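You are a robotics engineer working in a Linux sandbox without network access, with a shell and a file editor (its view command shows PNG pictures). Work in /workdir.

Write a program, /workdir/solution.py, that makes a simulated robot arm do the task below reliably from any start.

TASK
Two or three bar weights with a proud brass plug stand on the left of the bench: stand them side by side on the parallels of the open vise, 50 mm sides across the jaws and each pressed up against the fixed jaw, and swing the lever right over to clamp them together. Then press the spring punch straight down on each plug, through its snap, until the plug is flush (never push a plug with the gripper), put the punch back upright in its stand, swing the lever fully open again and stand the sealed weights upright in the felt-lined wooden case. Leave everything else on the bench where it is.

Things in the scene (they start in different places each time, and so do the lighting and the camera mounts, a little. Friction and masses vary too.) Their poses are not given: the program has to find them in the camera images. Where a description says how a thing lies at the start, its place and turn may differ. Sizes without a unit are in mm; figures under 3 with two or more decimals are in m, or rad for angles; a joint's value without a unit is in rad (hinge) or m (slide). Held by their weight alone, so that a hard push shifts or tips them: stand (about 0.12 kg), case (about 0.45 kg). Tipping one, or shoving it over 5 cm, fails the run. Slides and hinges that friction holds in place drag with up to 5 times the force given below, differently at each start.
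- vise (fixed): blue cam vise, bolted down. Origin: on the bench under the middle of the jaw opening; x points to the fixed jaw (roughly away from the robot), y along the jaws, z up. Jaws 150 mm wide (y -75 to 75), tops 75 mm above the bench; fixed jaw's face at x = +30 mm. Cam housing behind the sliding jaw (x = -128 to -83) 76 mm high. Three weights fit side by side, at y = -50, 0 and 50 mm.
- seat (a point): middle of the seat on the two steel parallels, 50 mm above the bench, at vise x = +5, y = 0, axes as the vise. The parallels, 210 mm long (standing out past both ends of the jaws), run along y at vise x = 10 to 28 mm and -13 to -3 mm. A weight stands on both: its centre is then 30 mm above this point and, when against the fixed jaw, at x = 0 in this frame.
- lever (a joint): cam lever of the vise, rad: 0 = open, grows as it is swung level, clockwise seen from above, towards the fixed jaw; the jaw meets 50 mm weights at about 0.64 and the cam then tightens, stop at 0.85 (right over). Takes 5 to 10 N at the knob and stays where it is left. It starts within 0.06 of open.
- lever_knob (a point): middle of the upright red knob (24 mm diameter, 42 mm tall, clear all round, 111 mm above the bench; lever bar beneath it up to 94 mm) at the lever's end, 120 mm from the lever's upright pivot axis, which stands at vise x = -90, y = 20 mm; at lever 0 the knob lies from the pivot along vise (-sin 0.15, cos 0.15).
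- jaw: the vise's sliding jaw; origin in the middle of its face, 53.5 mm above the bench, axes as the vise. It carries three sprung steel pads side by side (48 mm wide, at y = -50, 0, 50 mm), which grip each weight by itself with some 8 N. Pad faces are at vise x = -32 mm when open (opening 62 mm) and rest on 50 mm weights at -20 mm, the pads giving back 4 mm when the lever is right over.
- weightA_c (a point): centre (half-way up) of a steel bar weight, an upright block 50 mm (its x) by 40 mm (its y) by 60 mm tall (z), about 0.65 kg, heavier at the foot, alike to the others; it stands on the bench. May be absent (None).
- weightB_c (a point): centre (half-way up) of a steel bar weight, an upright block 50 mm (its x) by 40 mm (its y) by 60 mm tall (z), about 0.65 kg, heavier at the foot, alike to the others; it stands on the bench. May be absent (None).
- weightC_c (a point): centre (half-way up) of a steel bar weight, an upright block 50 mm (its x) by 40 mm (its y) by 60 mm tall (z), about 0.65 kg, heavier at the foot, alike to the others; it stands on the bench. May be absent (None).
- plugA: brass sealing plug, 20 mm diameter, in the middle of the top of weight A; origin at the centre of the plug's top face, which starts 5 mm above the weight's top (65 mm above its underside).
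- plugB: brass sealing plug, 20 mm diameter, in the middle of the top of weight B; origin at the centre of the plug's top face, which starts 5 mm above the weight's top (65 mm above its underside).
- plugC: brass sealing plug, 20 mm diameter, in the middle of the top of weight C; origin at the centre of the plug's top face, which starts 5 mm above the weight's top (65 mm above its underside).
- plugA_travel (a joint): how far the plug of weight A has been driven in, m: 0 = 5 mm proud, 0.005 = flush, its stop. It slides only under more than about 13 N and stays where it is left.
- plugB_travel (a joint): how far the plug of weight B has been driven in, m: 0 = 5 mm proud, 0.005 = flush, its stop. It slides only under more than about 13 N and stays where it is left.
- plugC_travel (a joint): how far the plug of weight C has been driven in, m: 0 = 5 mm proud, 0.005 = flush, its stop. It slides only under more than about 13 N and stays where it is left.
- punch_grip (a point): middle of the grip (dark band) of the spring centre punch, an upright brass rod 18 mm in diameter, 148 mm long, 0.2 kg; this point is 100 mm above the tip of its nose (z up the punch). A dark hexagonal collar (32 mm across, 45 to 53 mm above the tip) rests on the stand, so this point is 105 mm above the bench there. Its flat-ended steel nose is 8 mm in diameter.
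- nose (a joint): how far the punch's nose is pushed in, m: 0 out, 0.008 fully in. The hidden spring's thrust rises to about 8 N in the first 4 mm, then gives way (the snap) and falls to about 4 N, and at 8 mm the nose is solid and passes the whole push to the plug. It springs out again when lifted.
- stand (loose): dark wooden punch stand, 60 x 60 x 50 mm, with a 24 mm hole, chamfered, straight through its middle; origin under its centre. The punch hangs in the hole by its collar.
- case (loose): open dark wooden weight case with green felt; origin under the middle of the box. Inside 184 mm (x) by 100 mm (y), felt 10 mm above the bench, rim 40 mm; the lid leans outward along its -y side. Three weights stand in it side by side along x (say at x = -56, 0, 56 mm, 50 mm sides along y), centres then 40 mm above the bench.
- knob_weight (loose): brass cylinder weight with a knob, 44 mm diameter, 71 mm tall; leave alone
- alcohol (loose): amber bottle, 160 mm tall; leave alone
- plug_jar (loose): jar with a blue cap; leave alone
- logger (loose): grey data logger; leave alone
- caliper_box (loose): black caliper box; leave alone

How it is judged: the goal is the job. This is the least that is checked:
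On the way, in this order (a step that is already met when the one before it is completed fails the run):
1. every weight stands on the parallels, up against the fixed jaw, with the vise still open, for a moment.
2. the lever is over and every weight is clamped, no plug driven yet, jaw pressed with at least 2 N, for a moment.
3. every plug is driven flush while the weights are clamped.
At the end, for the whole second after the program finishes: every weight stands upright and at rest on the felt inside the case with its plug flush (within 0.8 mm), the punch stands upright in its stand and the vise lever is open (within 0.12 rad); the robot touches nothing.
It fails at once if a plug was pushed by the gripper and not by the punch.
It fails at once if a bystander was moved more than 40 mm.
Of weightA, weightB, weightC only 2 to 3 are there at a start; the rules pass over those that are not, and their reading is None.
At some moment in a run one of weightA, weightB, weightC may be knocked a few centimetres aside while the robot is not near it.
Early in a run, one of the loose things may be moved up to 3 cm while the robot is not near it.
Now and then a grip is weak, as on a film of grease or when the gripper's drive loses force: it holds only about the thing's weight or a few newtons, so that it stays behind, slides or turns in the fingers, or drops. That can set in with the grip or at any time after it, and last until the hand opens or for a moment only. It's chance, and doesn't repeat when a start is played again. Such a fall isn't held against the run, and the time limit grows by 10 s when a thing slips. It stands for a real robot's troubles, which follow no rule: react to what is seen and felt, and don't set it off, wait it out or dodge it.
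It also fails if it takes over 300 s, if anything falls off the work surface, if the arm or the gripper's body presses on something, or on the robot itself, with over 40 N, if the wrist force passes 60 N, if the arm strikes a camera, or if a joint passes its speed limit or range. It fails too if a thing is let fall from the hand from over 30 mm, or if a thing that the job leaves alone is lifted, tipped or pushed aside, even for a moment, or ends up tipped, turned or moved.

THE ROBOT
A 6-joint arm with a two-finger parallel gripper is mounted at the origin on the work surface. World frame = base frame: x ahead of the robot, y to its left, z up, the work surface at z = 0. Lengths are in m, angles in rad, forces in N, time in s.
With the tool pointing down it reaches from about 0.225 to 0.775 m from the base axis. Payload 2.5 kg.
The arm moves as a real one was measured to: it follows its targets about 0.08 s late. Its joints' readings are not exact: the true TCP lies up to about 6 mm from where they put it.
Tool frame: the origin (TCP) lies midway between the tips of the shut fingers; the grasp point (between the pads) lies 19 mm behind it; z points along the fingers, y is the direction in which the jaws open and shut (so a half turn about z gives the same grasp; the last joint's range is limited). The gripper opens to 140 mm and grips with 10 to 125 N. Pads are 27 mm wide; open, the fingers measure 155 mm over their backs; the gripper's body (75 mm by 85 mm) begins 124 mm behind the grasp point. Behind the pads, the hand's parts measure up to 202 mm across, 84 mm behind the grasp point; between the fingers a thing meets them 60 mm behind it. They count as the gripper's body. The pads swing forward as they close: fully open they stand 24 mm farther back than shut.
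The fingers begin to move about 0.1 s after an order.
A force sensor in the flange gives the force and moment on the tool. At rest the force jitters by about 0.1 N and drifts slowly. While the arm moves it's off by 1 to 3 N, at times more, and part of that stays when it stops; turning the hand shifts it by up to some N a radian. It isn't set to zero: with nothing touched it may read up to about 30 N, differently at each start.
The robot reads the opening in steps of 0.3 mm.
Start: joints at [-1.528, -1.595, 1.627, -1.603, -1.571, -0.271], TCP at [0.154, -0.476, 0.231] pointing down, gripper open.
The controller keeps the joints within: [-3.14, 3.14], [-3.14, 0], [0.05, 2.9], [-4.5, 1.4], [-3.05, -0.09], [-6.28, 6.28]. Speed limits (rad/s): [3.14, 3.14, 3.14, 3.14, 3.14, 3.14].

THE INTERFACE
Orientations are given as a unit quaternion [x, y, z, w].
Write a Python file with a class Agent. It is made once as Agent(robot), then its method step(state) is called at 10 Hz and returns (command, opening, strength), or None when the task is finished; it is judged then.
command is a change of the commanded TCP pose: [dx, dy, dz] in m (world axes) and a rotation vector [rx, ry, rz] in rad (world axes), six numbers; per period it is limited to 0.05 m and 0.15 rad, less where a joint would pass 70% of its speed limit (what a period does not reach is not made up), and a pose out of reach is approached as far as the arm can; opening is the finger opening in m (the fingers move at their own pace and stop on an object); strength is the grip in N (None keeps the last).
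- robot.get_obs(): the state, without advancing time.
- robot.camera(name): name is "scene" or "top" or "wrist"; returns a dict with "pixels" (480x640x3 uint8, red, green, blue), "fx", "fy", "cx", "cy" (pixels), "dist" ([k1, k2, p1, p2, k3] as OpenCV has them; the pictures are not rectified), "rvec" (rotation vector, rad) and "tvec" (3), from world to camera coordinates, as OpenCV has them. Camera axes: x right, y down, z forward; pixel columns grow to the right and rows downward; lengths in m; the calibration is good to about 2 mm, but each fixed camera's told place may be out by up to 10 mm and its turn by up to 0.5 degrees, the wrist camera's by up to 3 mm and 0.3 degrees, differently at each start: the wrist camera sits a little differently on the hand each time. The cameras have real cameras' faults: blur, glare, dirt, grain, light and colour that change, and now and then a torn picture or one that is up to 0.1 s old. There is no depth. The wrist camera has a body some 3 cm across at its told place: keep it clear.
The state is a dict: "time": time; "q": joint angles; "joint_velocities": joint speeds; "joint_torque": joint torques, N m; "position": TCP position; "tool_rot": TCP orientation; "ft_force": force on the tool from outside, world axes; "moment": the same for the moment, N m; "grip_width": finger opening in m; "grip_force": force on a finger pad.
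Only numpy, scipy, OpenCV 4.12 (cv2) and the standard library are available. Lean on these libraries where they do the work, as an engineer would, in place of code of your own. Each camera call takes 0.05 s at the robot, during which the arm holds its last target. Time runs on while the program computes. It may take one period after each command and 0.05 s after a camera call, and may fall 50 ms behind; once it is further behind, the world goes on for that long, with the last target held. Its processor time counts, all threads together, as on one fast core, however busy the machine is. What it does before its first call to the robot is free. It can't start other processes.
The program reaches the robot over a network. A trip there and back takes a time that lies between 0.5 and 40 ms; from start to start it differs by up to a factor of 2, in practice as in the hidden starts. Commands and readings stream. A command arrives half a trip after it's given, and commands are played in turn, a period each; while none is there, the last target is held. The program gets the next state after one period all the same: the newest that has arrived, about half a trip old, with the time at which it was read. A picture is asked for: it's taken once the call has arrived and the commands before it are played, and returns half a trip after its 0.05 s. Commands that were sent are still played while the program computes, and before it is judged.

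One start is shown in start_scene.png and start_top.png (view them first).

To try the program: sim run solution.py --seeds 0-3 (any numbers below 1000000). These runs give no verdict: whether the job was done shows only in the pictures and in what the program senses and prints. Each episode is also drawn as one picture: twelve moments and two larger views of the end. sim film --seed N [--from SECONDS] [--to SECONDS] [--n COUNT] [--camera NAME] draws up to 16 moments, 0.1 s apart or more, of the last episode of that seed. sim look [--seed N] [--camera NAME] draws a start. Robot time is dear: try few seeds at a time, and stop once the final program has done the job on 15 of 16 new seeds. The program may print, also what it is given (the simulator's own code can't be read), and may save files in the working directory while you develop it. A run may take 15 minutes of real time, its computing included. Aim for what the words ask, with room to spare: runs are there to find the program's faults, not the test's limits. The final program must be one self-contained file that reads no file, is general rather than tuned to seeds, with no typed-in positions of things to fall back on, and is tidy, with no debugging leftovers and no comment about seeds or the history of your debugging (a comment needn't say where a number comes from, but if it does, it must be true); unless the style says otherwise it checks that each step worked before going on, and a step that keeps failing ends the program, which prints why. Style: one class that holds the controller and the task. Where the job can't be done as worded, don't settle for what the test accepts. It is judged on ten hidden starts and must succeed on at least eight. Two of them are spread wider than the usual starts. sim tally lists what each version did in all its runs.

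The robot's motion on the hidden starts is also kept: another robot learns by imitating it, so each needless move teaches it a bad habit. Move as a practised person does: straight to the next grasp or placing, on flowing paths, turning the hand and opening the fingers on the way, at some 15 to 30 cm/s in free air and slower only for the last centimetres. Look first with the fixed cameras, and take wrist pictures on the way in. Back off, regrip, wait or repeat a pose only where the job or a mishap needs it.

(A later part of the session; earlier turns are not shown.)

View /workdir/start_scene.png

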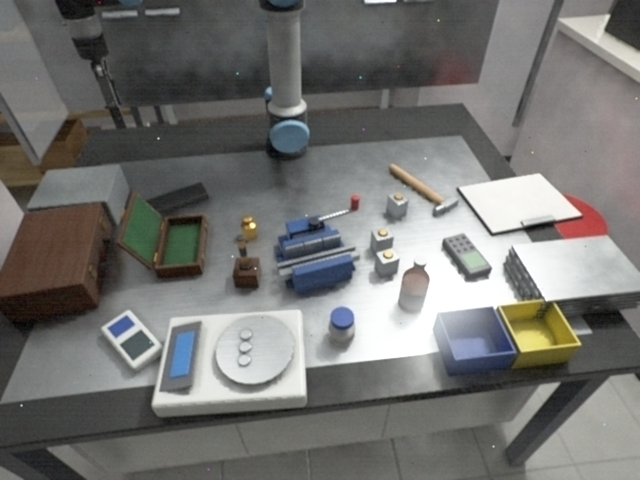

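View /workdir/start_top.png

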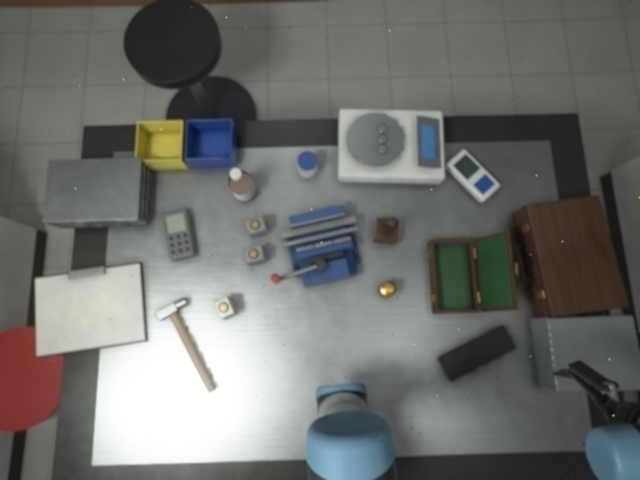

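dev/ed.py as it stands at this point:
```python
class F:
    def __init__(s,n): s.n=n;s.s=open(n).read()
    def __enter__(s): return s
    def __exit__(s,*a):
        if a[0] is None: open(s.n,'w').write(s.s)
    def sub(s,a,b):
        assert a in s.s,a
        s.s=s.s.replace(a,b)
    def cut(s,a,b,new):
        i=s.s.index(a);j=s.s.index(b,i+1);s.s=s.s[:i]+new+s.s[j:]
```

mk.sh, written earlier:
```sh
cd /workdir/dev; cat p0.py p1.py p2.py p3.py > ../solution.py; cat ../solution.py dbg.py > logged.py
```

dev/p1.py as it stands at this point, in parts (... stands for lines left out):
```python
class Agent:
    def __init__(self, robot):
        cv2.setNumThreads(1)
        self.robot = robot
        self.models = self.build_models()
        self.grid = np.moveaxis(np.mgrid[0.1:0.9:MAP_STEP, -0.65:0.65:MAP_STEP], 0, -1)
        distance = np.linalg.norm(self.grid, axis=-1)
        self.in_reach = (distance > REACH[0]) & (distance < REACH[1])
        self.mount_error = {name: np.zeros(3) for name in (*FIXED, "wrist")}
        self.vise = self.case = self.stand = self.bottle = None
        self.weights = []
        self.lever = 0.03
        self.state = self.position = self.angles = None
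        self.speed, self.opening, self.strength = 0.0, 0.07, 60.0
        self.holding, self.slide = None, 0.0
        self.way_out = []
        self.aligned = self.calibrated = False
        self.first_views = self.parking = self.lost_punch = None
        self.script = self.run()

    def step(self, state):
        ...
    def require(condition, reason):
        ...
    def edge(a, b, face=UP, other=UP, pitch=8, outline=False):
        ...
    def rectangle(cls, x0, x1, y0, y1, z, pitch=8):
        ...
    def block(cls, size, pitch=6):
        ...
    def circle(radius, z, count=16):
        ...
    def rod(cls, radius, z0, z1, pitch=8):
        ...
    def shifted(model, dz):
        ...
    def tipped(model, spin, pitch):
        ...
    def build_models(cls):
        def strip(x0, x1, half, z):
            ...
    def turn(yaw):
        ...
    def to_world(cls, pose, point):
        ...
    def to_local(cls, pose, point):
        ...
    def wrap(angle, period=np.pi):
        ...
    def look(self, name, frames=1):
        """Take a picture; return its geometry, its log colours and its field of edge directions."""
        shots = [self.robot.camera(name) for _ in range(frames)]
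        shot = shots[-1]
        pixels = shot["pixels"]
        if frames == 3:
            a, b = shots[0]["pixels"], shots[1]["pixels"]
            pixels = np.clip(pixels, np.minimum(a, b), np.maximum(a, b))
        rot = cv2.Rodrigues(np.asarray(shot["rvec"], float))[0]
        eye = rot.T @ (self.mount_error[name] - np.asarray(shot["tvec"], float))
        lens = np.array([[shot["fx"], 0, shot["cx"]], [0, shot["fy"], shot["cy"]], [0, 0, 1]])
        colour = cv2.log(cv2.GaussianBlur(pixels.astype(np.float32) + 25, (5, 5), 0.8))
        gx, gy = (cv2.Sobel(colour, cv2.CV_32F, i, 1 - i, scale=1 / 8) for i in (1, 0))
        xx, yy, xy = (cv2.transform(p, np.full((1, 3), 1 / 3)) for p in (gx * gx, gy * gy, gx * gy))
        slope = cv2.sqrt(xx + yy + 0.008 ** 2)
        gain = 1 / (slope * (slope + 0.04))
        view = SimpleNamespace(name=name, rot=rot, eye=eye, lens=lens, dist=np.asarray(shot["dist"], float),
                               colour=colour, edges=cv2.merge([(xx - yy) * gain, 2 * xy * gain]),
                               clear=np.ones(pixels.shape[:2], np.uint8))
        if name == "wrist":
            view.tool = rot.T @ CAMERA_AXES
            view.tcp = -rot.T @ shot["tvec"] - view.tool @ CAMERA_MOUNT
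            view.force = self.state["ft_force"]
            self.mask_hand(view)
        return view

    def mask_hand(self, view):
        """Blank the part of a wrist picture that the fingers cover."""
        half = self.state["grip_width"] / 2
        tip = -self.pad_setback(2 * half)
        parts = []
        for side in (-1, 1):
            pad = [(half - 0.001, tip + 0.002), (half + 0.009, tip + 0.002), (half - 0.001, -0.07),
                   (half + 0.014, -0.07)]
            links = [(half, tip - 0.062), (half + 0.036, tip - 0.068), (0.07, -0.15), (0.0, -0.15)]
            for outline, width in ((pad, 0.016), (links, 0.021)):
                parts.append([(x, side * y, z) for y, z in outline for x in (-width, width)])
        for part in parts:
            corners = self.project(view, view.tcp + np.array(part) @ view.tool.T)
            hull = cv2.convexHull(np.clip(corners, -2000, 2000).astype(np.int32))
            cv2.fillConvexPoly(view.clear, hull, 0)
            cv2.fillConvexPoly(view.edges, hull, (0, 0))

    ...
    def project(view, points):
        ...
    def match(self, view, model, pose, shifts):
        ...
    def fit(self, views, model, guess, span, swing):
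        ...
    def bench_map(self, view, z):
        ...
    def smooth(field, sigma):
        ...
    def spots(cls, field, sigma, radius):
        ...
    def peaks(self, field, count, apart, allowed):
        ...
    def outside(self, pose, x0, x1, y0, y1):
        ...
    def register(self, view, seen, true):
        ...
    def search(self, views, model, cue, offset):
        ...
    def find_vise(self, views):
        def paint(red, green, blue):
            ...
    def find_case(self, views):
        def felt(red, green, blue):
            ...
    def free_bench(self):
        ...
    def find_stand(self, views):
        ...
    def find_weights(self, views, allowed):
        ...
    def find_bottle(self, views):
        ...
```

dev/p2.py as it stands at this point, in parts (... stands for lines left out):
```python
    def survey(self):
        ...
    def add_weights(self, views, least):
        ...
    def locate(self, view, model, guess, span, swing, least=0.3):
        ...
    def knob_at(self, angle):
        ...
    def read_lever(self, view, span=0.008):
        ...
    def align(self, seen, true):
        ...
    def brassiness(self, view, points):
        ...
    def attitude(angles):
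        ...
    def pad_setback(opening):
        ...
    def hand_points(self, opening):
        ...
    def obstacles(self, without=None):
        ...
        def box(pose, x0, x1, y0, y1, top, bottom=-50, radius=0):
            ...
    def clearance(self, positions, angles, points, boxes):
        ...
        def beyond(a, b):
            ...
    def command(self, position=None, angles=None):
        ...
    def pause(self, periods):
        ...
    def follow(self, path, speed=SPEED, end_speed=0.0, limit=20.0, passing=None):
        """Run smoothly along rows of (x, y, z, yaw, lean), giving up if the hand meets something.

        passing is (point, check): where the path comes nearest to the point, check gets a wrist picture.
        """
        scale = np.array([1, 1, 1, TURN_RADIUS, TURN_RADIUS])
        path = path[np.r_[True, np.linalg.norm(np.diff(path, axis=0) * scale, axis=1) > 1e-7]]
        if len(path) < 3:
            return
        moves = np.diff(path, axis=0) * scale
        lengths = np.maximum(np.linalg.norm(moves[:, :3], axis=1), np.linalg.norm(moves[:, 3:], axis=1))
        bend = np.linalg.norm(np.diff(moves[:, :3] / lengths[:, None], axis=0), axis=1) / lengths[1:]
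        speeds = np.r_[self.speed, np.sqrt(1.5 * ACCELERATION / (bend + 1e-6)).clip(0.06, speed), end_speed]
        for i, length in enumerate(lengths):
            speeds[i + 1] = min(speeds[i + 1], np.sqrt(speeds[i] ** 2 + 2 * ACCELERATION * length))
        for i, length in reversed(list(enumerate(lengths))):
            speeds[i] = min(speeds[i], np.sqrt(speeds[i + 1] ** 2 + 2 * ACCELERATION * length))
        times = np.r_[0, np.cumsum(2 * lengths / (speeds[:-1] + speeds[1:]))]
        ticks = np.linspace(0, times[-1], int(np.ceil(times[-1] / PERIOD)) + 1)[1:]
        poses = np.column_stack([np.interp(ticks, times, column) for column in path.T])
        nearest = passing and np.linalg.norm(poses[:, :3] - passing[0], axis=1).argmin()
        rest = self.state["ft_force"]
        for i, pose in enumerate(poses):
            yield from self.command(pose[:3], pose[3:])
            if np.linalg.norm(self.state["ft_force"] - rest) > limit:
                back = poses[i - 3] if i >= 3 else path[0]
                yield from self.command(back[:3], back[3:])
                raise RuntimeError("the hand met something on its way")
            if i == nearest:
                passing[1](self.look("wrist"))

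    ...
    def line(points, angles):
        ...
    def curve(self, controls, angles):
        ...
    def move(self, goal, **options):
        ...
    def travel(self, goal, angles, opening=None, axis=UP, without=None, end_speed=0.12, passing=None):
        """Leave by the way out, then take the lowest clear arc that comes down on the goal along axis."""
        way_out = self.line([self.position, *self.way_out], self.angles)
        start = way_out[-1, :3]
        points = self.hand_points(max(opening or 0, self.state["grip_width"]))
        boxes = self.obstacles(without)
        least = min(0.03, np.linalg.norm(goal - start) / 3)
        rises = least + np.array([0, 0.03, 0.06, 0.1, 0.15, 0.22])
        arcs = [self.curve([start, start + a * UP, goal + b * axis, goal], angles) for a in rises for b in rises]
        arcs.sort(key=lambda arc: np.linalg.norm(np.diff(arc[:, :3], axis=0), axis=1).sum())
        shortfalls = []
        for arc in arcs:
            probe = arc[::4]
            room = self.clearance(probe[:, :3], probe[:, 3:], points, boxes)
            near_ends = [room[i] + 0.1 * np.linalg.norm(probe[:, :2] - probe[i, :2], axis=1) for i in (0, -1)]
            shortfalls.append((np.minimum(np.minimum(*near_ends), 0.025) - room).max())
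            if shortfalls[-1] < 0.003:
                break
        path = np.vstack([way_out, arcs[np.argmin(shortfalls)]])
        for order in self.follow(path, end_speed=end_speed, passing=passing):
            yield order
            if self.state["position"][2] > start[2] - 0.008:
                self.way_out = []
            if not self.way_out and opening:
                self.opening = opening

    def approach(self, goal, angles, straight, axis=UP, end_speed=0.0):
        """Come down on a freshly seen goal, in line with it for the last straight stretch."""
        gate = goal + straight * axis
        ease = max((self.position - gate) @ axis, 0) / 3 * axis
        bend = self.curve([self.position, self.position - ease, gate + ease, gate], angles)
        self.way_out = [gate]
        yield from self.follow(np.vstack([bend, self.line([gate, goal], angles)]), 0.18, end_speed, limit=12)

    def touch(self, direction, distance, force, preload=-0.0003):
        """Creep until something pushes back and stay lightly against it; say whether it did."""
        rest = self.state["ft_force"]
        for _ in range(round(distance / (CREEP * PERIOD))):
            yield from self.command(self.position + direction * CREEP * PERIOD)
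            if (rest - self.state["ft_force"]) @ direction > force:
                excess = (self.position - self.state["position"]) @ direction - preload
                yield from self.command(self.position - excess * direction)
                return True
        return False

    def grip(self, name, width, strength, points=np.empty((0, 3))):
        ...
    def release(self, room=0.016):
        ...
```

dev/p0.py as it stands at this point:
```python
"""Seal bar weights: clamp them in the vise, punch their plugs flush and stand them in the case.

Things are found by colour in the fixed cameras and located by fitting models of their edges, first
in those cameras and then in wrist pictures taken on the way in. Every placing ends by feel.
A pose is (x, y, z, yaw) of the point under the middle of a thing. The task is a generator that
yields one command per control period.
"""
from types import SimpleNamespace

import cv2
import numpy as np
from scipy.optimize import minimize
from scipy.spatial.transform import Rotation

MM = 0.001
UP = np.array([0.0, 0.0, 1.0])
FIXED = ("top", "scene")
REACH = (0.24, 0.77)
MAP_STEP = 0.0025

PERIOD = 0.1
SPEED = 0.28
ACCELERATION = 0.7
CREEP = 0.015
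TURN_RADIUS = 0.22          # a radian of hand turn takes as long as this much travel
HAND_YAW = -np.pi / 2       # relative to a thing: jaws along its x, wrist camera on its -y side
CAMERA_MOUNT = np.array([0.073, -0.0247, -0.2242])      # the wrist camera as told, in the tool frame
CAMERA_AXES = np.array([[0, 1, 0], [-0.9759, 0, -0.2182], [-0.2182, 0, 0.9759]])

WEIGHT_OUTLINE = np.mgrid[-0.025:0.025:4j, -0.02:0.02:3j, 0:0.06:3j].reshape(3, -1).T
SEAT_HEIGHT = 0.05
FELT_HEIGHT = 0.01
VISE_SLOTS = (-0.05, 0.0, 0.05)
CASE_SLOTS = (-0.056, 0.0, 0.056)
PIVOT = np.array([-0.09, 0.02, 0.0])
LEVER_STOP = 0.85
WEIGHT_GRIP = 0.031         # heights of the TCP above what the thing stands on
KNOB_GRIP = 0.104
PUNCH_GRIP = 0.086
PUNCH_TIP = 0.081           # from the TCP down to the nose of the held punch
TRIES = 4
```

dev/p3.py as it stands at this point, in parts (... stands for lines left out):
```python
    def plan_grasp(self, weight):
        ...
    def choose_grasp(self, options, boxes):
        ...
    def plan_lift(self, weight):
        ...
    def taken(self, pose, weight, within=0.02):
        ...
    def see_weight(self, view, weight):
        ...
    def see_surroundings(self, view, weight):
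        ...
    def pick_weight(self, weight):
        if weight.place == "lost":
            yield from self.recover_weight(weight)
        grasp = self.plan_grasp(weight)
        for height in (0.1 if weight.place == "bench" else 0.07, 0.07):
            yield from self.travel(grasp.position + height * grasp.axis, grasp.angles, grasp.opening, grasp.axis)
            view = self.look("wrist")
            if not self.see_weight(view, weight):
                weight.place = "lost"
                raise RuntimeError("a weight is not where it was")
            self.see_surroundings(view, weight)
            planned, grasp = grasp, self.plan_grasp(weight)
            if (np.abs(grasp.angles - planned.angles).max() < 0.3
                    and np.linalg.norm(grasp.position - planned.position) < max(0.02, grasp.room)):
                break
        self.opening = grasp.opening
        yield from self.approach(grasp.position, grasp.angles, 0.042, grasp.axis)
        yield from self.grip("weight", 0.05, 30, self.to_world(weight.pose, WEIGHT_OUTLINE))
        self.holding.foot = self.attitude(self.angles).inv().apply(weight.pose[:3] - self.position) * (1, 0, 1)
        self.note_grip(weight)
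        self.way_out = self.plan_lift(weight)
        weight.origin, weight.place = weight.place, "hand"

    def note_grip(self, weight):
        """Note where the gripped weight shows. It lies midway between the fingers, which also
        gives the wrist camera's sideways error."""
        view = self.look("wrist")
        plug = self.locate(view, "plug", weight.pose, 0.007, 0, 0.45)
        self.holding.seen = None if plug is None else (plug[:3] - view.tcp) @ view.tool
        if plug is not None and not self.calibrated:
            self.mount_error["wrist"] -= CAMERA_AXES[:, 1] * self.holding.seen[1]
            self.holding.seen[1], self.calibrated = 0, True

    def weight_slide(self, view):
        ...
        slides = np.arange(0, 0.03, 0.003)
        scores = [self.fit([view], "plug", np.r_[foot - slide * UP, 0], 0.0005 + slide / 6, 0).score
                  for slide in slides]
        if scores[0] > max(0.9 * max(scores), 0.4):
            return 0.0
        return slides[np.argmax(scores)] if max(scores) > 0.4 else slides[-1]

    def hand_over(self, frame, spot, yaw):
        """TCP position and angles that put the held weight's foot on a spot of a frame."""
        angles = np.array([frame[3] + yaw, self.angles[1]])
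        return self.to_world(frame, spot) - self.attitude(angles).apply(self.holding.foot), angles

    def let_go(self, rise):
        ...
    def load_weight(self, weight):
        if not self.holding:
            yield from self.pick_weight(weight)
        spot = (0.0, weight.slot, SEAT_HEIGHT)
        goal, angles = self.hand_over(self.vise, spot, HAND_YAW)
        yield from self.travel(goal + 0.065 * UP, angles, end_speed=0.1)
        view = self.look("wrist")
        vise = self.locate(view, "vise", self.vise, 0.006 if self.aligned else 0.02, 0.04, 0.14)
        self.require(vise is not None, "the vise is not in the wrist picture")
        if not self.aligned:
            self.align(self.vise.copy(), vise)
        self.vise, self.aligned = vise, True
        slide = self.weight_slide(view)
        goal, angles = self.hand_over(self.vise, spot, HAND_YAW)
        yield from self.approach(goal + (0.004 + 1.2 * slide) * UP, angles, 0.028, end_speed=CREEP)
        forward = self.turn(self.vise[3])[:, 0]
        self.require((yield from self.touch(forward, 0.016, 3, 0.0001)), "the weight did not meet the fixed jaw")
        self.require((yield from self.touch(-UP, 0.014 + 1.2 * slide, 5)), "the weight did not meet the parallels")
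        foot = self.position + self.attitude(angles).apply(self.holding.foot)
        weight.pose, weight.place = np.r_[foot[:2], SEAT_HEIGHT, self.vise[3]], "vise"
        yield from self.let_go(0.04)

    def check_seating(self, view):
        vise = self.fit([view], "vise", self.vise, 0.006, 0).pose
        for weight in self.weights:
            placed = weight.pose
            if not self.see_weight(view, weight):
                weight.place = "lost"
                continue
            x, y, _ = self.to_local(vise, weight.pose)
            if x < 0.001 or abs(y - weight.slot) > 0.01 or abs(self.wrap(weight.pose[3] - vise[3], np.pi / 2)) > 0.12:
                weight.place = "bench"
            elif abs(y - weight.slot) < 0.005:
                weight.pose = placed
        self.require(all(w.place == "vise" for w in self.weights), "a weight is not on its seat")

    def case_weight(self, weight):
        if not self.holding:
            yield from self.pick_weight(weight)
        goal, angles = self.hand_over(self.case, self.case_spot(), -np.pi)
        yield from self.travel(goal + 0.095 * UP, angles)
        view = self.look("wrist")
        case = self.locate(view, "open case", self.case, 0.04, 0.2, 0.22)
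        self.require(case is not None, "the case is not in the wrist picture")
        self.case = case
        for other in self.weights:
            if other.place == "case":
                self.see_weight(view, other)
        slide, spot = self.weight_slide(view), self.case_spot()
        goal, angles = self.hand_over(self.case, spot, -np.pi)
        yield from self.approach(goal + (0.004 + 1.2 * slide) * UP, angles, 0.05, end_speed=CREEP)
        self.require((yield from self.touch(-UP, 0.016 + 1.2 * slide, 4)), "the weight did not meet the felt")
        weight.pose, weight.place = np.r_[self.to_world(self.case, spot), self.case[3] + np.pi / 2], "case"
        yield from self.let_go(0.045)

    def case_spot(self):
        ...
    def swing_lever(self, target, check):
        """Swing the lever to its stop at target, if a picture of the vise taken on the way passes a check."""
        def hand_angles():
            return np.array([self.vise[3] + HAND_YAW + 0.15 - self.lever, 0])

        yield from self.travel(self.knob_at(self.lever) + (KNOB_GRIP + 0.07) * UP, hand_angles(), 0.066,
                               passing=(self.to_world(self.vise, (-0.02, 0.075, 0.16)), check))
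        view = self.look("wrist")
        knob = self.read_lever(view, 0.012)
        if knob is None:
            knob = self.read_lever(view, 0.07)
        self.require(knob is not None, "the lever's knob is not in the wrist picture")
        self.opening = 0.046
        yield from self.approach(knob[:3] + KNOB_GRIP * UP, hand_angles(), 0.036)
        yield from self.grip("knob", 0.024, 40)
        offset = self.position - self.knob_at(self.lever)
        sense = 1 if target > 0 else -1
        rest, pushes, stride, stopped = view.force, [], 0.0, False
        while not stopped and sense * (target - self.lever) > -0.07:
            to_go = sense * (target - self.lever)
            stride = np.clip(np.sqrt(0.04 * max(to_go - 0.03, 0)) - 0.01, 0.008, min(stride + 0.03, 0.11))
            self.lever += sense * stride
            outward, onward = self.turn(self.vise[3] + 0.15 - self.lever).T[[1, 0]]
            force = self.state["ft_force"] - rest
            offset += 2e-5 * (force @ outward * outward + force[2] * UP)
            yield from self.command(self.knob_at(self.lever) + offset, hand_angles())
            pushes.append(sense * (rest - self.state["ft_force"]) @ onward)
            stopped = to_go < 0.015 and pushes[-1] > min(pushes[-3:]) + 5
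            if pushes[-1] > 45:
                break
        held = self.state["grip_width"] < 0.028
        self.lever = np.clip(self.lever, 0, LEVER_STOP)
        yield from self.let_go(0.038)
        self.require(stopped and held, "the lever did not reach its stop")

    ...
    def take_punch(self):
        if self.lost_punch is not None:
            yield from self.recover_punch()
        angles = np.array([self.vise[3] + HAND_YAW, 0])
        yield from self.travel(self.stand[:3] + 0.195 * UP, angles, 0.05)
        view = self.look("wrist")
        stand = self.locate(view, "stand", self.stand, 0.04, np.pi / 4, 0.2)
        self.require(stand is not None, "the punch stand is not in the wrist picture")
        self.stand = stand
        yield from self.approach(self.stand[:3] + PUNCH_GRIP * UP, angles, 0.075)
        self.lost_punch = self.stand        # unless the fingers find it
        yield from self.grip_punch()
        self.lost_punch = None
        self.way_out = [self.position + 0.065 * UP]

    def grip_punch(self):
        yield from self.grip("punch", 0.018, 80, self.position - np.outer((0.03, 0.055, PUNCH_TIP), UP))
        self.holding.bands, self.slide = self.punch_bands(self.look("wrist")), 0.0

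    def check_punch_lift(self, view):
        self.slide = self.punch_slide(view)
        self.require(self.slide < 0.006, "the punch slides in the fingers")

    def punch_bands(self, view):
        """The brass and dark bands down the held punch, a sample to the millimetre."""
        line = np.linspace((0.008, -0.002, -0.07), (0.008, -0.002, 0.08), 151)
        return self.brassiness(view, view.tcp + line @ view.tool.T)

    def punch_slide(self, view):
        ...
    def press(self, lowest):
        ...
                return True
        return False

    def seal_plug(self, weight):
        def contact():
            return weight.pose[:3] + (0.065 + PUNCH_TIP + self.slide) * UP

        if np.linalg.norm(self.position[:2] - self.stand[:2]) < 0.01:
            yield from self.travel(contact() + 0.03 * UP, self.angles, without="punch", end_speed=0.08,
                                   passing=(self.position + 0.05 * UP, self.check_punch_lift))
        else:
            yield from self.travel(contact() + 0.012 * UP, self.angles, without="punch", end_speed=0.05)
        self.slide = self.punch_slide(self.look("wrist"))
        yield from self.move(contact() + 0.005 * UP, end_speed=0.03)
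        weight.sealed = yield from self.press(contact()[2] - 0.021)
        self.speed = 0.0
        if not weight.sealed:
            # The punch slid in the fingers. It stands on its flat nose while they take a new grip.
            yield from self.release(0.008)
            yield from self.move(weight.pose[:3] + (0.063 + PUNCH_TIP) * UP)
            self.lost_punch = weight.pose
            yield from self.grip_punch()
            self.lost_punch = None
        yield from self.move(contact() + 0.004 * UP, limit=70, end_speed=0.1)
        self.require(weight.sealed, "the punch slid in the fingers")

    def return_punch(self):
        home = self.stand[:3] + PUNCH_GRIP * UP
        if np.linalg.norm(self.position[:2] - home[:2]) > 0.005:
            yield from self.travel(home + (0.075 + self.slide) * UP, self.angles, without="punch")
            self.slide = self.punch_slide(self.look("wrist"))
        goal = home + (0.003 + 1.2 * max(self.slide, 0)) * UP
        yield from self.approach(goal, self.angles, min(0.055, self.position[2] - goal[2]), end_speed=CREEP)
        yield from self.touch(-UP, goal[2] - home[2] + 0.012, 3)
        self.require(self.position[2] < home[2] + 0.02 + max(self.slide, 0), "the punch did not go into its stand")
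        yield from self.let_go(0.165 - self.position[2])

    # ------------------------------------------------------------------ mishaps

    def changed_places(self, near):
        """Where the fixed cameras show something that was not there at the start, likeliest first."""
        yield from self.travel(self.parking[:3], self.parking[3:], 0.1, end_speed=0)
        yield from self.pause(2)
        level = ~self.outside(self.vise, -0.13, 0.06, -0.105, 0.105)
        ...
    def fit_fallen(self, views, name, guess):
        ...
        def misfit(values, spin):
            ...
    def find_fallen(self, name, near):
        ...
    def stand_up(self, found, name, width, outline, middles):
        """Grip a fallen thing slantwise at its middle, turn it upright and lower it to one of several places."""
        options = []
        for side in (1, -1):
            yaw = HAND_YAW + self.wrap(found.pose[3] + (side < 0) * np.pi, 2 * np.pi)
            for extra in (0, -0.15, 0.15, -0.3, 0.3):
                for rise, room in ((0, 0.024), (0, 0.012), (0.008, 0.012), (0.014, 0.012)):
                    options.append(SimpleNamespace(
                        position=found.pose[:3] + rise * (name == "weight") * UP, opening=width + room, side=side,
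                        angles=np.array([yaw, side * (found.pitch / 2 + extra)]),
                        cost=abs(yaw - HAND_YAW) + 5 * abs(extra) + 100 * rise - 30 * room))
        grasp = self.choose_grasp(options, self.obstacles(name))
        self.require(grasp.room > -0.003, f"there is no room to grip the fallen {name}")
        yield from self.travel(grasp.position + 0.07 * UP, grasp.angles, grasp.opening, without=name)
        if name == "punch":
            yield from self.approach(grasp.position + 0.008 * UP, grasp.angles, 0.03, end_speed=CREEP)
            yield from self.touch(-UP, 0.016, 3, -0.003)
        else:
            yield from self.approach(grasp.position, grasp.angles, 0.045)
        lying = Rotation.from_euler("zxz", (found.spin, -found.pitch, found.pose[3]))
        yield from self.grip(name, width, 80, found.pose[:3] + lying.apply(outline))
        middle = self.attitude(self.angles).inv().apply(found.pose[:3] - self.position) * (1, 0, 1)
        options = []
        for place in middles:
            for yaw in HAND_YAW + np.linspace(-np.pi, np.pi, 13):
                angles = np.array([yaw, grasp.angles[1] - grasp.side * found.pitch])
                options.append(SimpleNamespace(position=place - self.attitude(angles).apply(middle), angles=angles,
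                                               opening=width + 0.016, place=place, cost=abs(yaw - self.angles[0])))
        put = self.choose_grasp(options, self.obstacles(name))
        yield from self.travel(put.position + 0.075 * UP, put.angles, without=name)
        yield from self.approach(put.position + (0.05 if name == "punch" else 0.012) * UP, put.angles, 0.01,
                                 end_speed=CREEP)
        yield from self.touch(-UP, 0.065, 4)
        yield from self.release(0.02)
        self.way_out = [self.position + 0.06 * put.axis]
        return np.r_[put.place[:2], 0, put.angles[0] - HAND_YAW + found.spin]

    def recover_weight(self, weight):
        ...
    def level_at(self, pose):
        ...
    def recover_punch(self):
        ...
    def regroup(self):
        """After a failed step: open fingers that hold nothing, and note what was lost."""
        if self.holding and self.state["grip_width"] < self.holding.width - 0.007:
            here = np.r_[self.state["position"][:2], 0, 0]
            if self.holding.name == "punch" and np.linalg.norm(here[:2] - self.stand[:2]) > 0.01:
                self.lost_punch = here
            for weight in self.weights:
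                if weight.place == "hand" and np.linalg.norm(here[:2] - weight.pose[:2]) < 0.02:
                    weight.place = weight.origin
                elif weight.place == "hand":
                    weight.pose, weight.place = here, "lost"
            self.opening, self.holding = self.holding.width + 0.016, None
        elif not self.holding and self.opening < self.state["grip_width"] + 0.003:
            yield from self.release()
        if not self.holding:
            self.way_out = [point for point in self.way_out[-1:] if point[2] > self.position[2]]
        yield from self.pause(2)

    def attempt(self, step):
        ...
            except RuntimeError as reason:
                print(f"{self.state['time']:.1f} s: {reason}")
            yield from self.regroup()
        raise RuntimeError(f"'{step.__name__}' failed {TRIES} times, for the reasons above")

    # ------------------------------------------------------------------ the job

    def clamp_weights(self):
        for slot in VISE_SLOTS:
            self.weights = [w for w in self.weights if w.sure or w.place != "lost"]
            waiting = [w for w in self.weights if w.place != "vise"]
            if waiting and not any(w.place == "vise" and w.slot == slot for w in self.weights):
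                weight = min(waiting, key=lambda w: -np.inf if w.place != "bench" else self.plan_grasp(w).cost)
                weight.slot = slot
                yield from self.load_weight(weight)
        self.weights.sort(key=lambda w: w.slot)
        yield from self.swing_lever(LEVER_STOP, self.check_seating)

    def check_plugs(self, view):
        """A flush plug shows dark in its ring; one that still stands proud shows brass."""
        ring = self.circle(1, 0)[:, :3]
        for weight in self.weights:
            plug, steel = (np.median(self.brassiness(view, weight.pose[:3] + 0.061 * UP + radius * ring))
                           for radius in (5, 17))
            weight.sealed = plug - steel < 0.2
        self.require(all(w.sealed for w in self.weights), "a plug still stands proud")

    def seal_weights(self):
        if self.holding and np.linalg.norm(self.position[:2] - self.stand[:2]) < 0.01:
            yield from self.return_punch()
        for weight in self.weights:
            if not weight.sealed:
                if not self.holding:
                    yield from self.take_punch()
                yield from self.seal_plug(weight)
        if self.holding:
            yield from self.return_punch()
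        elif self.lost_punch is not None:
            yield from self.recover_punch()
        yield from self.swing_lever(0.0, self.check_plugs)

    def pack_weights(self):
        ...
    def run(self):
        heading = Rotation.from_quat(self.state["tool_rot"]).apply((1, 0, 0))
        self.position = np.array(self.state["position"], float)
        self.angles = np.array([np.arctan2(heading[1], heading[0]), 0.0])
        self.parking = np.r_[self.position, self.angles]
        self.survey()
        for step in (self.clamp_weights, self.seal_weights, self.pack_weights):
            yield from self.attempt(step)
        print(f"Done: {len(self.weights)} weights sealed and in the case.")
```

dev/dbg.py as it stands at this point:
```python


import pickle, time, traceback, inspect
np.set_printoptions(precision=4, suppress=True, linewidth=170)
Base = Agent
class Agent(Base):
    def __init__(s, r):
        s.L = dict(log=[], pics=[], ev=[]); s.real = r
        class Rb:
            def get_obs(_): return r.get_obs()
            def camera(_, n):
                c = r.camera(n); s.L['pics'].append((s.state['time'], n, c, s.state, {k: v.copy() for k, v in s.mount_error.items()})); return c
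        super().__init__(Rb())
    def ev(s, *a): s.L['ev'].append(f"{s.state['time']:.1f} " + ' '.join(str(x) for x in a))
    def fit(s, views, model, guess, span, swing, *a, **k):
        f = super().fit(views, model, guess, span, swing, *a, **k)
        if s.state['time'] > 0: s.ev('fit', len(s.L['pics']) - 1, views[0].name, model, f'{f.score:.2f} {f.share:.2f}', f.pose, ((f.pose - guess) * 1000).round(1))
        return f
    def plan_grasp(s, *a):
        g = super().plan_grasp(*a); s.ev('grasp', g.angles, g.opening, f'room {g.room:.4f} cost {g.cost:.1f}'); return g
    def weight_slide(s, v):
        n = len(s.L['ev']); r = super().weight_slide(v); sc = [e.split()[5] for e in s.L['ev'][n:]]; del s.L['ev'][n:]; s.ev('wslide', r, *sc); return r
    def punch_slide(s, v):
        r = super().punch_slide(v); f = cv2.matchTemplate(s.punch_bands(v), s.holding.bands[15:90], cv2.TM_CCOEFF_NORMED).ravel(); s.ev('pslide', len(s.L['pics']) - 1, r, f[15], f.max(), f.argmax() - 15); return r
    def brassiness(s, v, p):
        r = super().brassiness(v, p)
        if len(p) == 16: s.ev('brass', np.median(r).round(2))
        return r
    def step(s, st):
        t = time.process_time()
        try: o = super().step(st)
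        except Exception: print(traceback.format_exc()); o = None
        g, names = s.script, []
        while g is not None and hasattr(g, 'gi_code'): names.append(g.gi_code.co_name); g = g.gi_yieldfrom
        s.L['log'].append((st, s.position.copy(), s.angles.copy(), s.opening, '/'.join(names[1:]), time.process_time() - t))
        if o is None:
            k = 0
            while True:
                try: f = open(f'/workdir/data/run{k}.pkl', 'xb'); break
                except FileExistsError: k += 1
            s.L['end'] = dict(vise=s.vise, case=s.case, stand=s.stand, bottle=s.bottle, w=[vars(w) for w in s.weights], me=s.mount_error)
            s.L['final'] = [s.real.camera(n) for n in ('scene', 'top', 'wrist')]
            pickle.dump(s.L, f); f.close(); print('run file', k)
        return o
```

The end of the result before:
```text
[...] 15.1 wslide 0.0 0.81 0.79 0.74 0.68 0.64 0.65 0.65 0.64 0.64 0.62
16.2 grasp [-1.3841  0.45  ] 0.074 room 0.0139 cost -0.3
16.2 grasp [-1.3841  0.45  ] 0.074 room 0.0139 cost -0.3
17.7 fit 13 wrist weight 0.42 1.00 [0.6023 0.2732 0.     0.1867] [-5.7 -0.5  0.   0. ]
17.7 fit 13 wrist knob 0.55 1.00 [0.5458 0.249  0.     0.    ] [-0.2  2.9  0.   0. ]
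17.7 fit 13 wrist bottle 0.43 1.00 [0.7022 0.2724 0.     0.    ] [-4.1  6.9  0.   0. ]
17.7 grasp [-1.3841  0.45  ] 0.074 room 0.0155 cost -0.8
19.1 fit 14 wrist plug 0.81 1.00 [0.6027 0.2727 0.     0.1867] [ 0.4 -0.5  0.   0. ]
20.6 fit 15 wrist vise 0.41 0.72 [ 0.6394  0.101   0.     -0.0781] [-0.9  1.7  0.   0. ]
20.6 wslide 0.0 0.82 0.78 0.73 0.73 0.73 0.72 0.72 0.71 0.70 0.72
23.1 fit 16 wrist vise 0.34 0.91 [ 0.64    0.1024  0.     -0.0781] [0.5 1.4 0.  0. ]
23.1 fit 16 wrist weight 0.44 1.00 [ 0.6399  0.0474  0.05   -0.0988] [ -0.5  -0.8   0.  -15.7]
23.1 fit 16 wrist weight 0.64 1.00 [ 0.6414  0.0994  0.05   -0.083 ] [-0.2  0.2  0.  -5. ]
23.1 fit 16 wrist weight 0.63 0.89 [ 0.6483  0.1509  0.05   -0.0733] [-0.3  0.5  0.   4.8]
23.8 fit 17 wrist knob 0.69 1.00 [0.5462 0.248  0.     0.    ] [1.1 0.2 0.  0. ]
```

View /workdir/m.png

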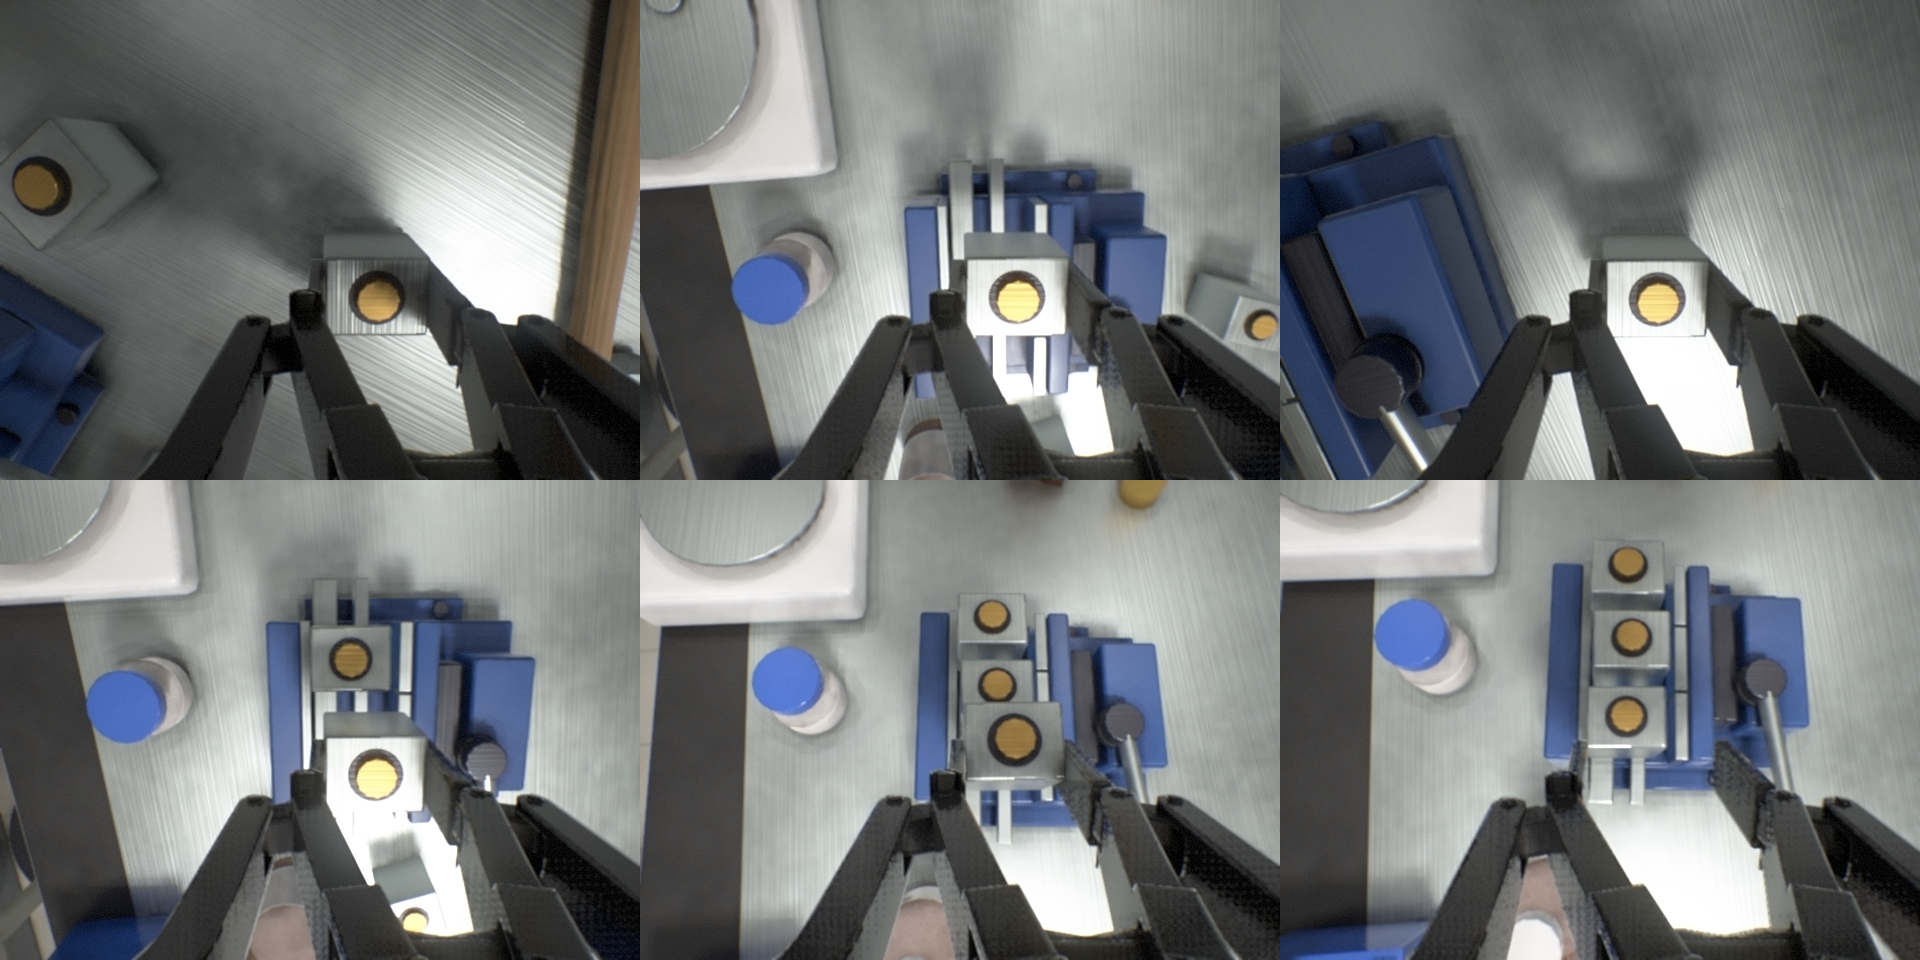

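```bash
cd /workdir/dev; python3 - <<'E'
from ed import F
with F('p1.py') as f:
    f.sub('''        for part in parts:
''','''        if self.holding and self.holding.name == "punch":
            parts.append([(x, y, z) for x in (-0.016, 0.016) for y in (-0.016, 0.016) for z in (-0.06, 0.037)])
        for part in parts:
''')
    f.sub("that the fingers cover","that the fingers and a held punch cover")
    f.sub('''            view.force = self.state["ft_force"]\n''','')
    f.sub("self.state = self.position = self.angles = None","self.state = self.position = self.angles = self.free_force = None")
with F('p2.py') as f:
    f.sub('''        rest = self.state["ft_force"]
        for i, pose''','''        usual = np.array([self.state["ft_force"], self.free_force])
        for i, pose''')
    f.sub('''np.linalg.norm(self.state["ft_force"] - rest) > limit''','''np.linalg.norm(self.state["ft_force"] - usual, axis=1).min() > limit''')
    f.sub('''                self.opening = opening

''','''                self.opening = opening
        self.free_force = self.state["ft_force"]

''')
    f.sub("angles)]), 0.18, end_speed, limit=12)","angles)]),\n                               0.13 if self.holding else 0.18, end_speed, limit=12)")
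    f.cut("    def touch(","    def grip(",'''    def touch(self, direction, distance, rest, force, gap, blind=0):
        """Creep until the force along direction is up on rest, then stand off by gap; say whether it was.

        The first blind readings are passed over, as they still show the move before.
        """
        for count in range(round(distance / (CREEP * PERIOD))):
            yield from self.command(self.position + direction * CREEP * PERIOD)
            push = (rest - self.state["ft_force"]) @ direction
            if count >= blind and push > force:
                excess = (self.position - self.state["position"]) @ direction + push * GIVE + gap
                yield from self.command(self.position - excess * direction)
                return True
        return False

    def touch_down(self, distance, gap=0.0):
        rest = np.minimum(self.state["ft_force"], self.free_force + 2)
        return (yield from self.touch(-UP, distance, rest, 4.5, gap))

''')
with F('p0.py') as f:
    f.sub("TURN_RADIUS =","GIVE = 3e-5                 # m/N by which the hand yields without the joints showing it\nTURN_RADIUS =")
with F('p3.py') as f:
    f.sub('''        self.opening = grasp.opening
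        yield from self.approach(grasp.position, grasp.angles, 0.042''','''        self.opening = grasp.opening
        if self.level_at(weight.pose) == SEAT_HEIGHT:
            # The closing fingers draw the weight off the fixed jaw, so that it lifts out freely.
            grasp.position -= self.turn(self.vise[3])[:, 0] * (self.to_local(self.vise, weight.pose)[0] - 0.002)
        yield from self.approach(grasp.position, grasp.angles, 0.042''')
    f.cut("    def note_grip","    def hand_over",'''    def weight_in_hand(self, view, foot, drops):
        """The held weight's foot in the tool frame, sought at several drops below a guess, or None."""
        yaw = np.arctan2(view.tool[1, 1], view.tool[0, 1])
        shifts = np.mgrid[-10:11, -10:11].reshape(2, -1).T * 0.0004
        start = view.tcp + view.tool @ foot
        scores = np.array([self.match(view, self.models["weight"], np.r_[start - drop * UP, yaw], shifts)[0]
                           for drop in drops])
        i, j = np.unravel_index(scores.argmax(), scores.shape)
        return foot + np.r_[shifts[j], -drops[i]] @ view.tool if scores.max() > 0.33 else None

    def note_grip(self):
        """Note where the gripped weight shows. It lies midway between the fingers, which also
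        gives the wrist camera's sideways error."""
        seen = self.weight_in_hand(self.look("wrist"), self.holding.foot, np.arange(-8, 9) * MM)
        if seen is not None and not self.calibrated:
            self.mount_error["wrist"] -= CAMERA_AXES[:, 1] * seen[1]
            seen[1], self.calibrated = 0, True
        self.holding.seen = seen

    def follow_slide(self, view):
        """Allow for a weight that has slid since it was gripped; return the doubt left about its height."""
        if self.holding.seen is None:
            return 0.012
        seen = self.weight_in_hand(view, self.holding.seen, np.arange(-2, 28) * MM)
        if seen is None:
            return 0.028
        slide = (seen - self.holding.seen) * (1, 0, 1)
        if np.linalg.norm(slide) < 0.0025:
            return 0.004
        self.holding.foot, self.holding.seen = self.holding.foot + slide, seen
        self.holding.points += slide
        return 0.007

''')
    f.sub("self.note_grip(weight)","self.note_grip()")
    f.cut("        slide = self.weight_slide(view)\n","        self.require(all(w.place == \"vise\"",'''        doubt = self.follow_slide(view)
        goal, angles = self.hand_over(self.vise, spot, HAND_YAW)
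        forward, sideways, _ = self.turn(self.vise[3]).T
        # A neighbour that was knocked into this slot is eased back with the weight in hand.
        beside = [self.to_local(self.vise, w.pose)[1] - weight.slot for w in self.weights if self.in_jaws(w)]
        aside = max(sorted(np.arange(-60, 61) * MM, key=abs), key=lambda y: min([abs(y - b) for b in beside] + [0.046]))
        yield from self.approach(goal + doubt * UP + aside * sideways, angles, 0.028, end_speed=CREEP)
        rest = self.state["ft_force"]
        self.require((yield from self.touch_down(doubt + 0.012, 0.0007)), "the weight did not meet the parallels")
        yield from self.move(self.position - aside * sideways, speed=0.05, end_speed=CREEP)
        self.require((yield from self.touch(forward, 0.018, rest, 4.5, -0.0002, blind=2)),
                     "the weight did not meet the fixed jaw")
        foot = self.position + self.attitude(angles).apply(self.holding.foot)
        weight.pose, weight.place = np.r_[foot[:2], SEAT_HEIGHT, self.vise[3]], "vise"
        yield from self.let_go(0.04)

    def in_jaws(self, weight):
        return weight.place in ("vise", "bench") and self.level_at(weight.pose) == SEAT_HEIGHT

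    def see_row(self, view):
        """Follow weights that were knocked along the jaws; they keep their order."""
        row = sorted(filter(self.in_jaws, self.weights), key=lambda w: self.to_local(self.vise, w.pose)[1])
        spots = np.mgrid[-4:10, -105:106].reshape(2, -1).T * MM
        seat = self.vise + (0, 0, SEAT_HEIGHT, 0)
        scores = sum(self.match(view, self.models[name], seat, spots @ self.turn(seat[3])[:2, :2].T)[0]
                     for name in ("weight", "plug")) / 2
        found = []
        while len(found) < len(row) and scores.max() > 0.33:
            found.append(spots[scores.argmax(), 1])
            scores[abs(spots[:, 1] - found[-1]) < 0.036] = 0
        if len(found) == len(row):
            for weight, y in zip(row, sorted(found)):
                shift = y - self.to_local(self.vise, weight.pose)[1]
                if abs(shift) > 0.004:
                    weight.pose = weight.pose + np.r_[shift * self.turn(seat[3])[:, 1], 0]

    def check_seating(self, view):
        self.see_row(view)
        vise = self.fit([view], "vise", self.vise, 0.006, 0.01).pose
        for weight in self.weights:
            pose = self.locate(view, "weight", weight.pose, 0.012, 0.3)
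            if pose is None:
                weight.place = "lost"
                continue
            x, y, _ = self.to_local(vise, pose)
            if x < 0.0028 or abs(y - weight.slot) > 0.014 or abs(self.wrap(pose[3] - vise[3])) > 0.08:
                weight.pose, weight.place = pose, "bench"
''')
    f.sub("        yield from self.travel(goal + 0.065 * UP, angles, end_speed=0.1)\n",'''        lookout = (goal + self.turn(self.vise[3]) @ (0, 0.04, 0.09), self.see_row)
        yield from self.travel(goal + 0.065 * UP, angles, end_speed=0.1,
                               passing=lookout if any(map(self.in_jaws, self.weights)) else None)
''')
    f.sub("slide, spot = self.weight_slide(view), self.case_spot()","doubt, spot = self.follow_slide(view), self.case_spot()")
    f.sub("goal + (0.004 + 1.2 * slide) * UP, angles, 0.05","goal + doubt * UP, angles, 0.055")
    f.sub("self.touch(-UP, 0.016 + 1.2 * slide, 4)","self.touch_down(doubt + 0.014)")
    f.sub('''            view = self.look("wrist")
            if not self.see_weight(view, weight):''','''            view = self.look("wrist")
            if self.in_jaws(weight):
                self.see_row(view)
            if not self.see_weight(view, weight):''')
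    f.sub('''        self.slide = self.punch_slide(self.look("wrist"))
        yield from self.move(contact() + 0.005 * UP, end_speed=0.03)
''','''        view = self.look("wrist")
        self.slide = self.punch_slide(view)
        self.see_row(view)
        yield from self.approach(contact() + 0.005 * UP, self.angles, 0.001, end_speed=0.03)
        self.way_out = []
''')
    f.cut("    def check_punch_lift","    def punch_bands",'''    def check_punch_lift(self, view):
        self.require(self.punch_slide(view) < 0.006, "the punch slides in the fingers")

''')
    f.cut("    def return_punch","    # ------------------------------------------------------------------ mishaps",'''    def lower_punch(self):
        """Lower the punch, held above its stand, until its collar rests on it."""
        self.slide = self.punch_slide(self.look("wrist"))
        home = self.stand[:3] + (PUNCH_GRIP + self.slide) * UP
        doubt = 0.003 + 0.15 * abs(self.slide)
        height = self.position[2] - home[2]
        if height > doubt:
            yield from self.approach(home + doubt * UP, self.angles, min(0.055, height - doubt), end_speed=CREEP)
            yield from self.touch_down(doubt + 0.012)

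    def return_punch(self):
        yield from self.travel(self.stand[:3] + (PUNCH_GRIP + 0.075 + self.slide) * UP, self.angles, without="punch")
        yield from self.lower_punch()
        yield from self.let_go(0.165 - self.position[2])

    def regrip_punch(self, position):
        """Take a new grip on the punch while it hangs in its stand or stands on its flat nose."""
        yield from self.release(0.008)
        yield from self.move(position)
        yield from self.grip_punch()

''')
    f.cut("            # The punch slid in the fingers.","        yield from self.move(contact() + 0.004","            yield from self.regrip_punch(weight.pose[:3] + (0.063 + PUNCH_TIP) * UP)\n")
    f.sub('''        self.lost_punch = self.stand        # unless the fingers find it
        yield from self.grip_punch()
        self.lost_punch = None
        self.way_out = [self.position + 0.065 * UP]
''','''        yield from self.grip_punch()
''')
    f.sub('''    def grip_punch(self):
''','''    def over_stand(self):
        return np.linalg.norm(self.position[:2] - self.stand[:2]) < 0.01

    def grip_punch(self):
        self.way_out = [self.position + 0.065 * UP] if self.over_stand() else []
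        self.lost_punch = self.position     # unless the fingers find it
''')
    f.sub('''        self.holding.bands, self.slide =''','''        self.lost_punch = None
        self.holding.bands, self.slide =''')
    f.sub('''        if np.linalg.norm(self.position[:2] - self.stand[:2]) < 0.01:
''','''        if self.over_stand():
''')
    f.sub('''self.holding and np.linalg.norm(self.position[:2] - self.stand[:2]) < 0.01:
            yield from self.return_punch()
''','''self.holding and self.over_stand() and not all(w.sealed for w in self.weights):
            yield from self.lower_punch()
            yield from self.regrip_punch(self.stand[:3] + PUNCH_GRIP * UP)
''')
    f.sub("and np.linalg.norm(here[:2] - self.stand[:2]) > 0.01:","and not (self.over_stand() and self.position[2] < 0.16):")
    f.sub("self.touch(-UP, 0.016, 3, -0.003)","self.touch_down(0.016, 0.003)")
    f.sub("self.touch(-UP, 0.065, 4)","self.touch_down(0.065)")
    f.sub("= view.force, []","= self.free_force, []")
    f.sub("        self.survey()\n","        self.free_force = self.state[\"ft_force\"]\n        self.survey()\n")
    f.sub("        ring = self.circle(1, 0)","        self.see_row(view)\n        ring = self.circle(1, 0)")
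    f.cut("    def clamp_weights","        self.weights.sort",'''    def next_to_load(self):
        """A weight already begun with, else one that needs a leaning hand (while the vise has room), else the nearest."""
        def rank(weight):
            if weight.slot is not None:
                seat = self.to_world(self.vise, (0.005, weight.slot, 0))
                return -3000 if weight.place == "hand" else -1000 if self.taken(seat, weight, 0.044) else -2000
            grasp = self.plan_grasp(weight)
            return grasp.cost - 7 * grasp.angles[1] + 1000 * (not weight.sure)

        self.weights = [w for w in self.weights if w.sure or w.place != "lost"]
        weight = min((w for w in self.weights if w.place != "vise"), key=rank, default=None)
        if weight and weight.slot is None:
            weight.slot = next(slot for slot in VISE_SLOTS if all(w.slot != slot for w in self.weights))
        return weight

    def clamp_weights(self):
        while weight := self.next_to_load():
            yield from self.load_weight(weight)
''')
with F('dbg.py') as f:
    f.cut("    def weight_slide","    def punch_slide",'''    def weight_in_hand(s, v, foot, d):
        r = super().weight_in_hand(v, foot, d); s.ev('inhand', len(s.L['pics']) - 1, len(d), None if r is None else ((r - foot) * 1e3).round(1)); return r
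    def see_row(s, v):
        b = [w.pose.copy() for w in s.weights]; super().see_row(v)
        spots = np.mgrid[-4:10, -105:106].reshape(2, -1).T * MM; seat = s.vise + (0, 0, SEAT_HEIGHT, 0)
        sc = sum(s.match(v, s.models[n], seat, spots @ s.turn(seat[3])[:2, :2].T)[0] for n in ("weight", "plug")) / 2; o = []
        for _ in range(4): y = spots[sc.argmax(), 1]; o.append(f'{y*1e3:.0f}:{sc.max():.2f}'); sc[abs(spots[:, 1] - y) < .036] = 0
        s.ev('row', len(s.L['pics']) - 1, sum(map(s.in_jaws, s.weights)), *o, 'moved', [round(float(np.linalg.norm(w.pose - p)) * 1e3) for w, p in zip(s.weights, b)])
''')
E
sh mk.sh; cd ..;  time sim run dev/logged.py --seeds 12-19
```

```text
seed 12: ran (83.08 s, 0.69 s of it while the program computed)
  peaks (forces smoothed over 0.04 s; joint_speed as a share of its limit): {'wrist_N': 29.31, 'joint_speed': 0.38}
  printed:
    25.3 s: a weight is not on its seat
    Done: 3 weights sealed and in the case.
    run file 13
seed 13: ran (9.78 s, 0.28 s of it while the program computed)
  peaks (forces smoothed over 0.04 s; joint_speed as a share of its limit): {'wrist_N': 8.67, 'joint_speed': 0.32}
  printed:
    7.2 s: the vise is not in the wrist picture
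    7.5 s: the vise is not in the wrist picture
    7.7 s: the vise is not in the wrist picture
    8.0 s: the vise is not in the wrist picture
    Stopped: 'clamp_weights' failed 4 times, for the reasons above
    run file 9
seed 14: ran (10.18 s, 0.27 s of it while the program computed)
  peaks (forces smoothed over 0.04 s; joint_speed as a share of its limit): {'wrist_N': 8.22, 'joint_speed': 0.43}
  printed:
    7.6 s: the vise is not in the wrist picture
    7.9 s: the vise is not in the wrist picture
    8.2 s: the vise is not in the wrist picture
    8.4 s: the vise is not in the wrist picture
    Stopped: 'clamp_weights' failed 4 times, for the reasons above
    run file 10
seed 15: ran (53.79 s, 0.45 s of it while the program computed)
  peaks (forces smoothed over 0.04 s; joint_speed as a share of its limit): {'wrist_N': 23.92, 'joint_speed': 0.35}
  printed:
    Done: 2 weights sealed and in the case.
    run file 11
seed 16: ran (56.08 s, 0.35 s of it while the program computed)
  peaks (forces smoothed over 0.04 s; joint_speed as a share of its limit): {'wrist_N': 27.95, 'joint_speed': 0.33}
  printed:
    Done: 2 weights sealed and in the case.
    run file 12
seed 17: ran (74.69 s, 0.73 s of it while the program computed)
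  peaks (forces smoothed over 0.04 s; joint_speed as a share of its limit): {'wrist_N': 27.33, 'joint_speed': 0.45}
  printed:
    Done: 3 weights sealed and in the case.
    run file 14
seed 18: ran (77.73 s, 0.59 s of it while the program computed)
  peaks (forces smoothed over 0.04 s; joint_speed as a share of its limit): {'wrist_N': 23.48, 'joint_speed': 0.35}
  printed:
    13.5 s: the weight slipped out of the fingers
    Done: 3 weights sealed and in the case.
    run file 15
seed 19: ran (87.62 s, 0.71 s of it while the program computed)
  peaks (forces smoothed over 0.04 s; joint_speed as a share of its limit): {'wrist_N': 29.0, 'joint_speed': 0.32}
  printed:
    24.5 s: a weight is not on its seat
    Done: 3 weights sealed and in the case.
    run file 16
seed 12 drawn, picture: /workdir/pics/film_59_12.png
seed 13 drawn, picture: /workdir/pics/film_59_13.png
seed 14 drawn, picture: /workdir/pics/film_59_14.png
seed 15 drawn, picture: /workdir/pics/film_59_15.png
seed 16 drawn, picture: /workdir/pics/film_59_16.png
seed 17 drawn, picture: /workdir/pics/film_59_17.png
seed 18 drawn, picture: /workdir/pics/film_59_18.png
seed 19 drawn, picture: /workdir/pics/film_59_19.png
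8 run

real	3m25.092s
user	0m0.024s
sys	0m0.004s
```

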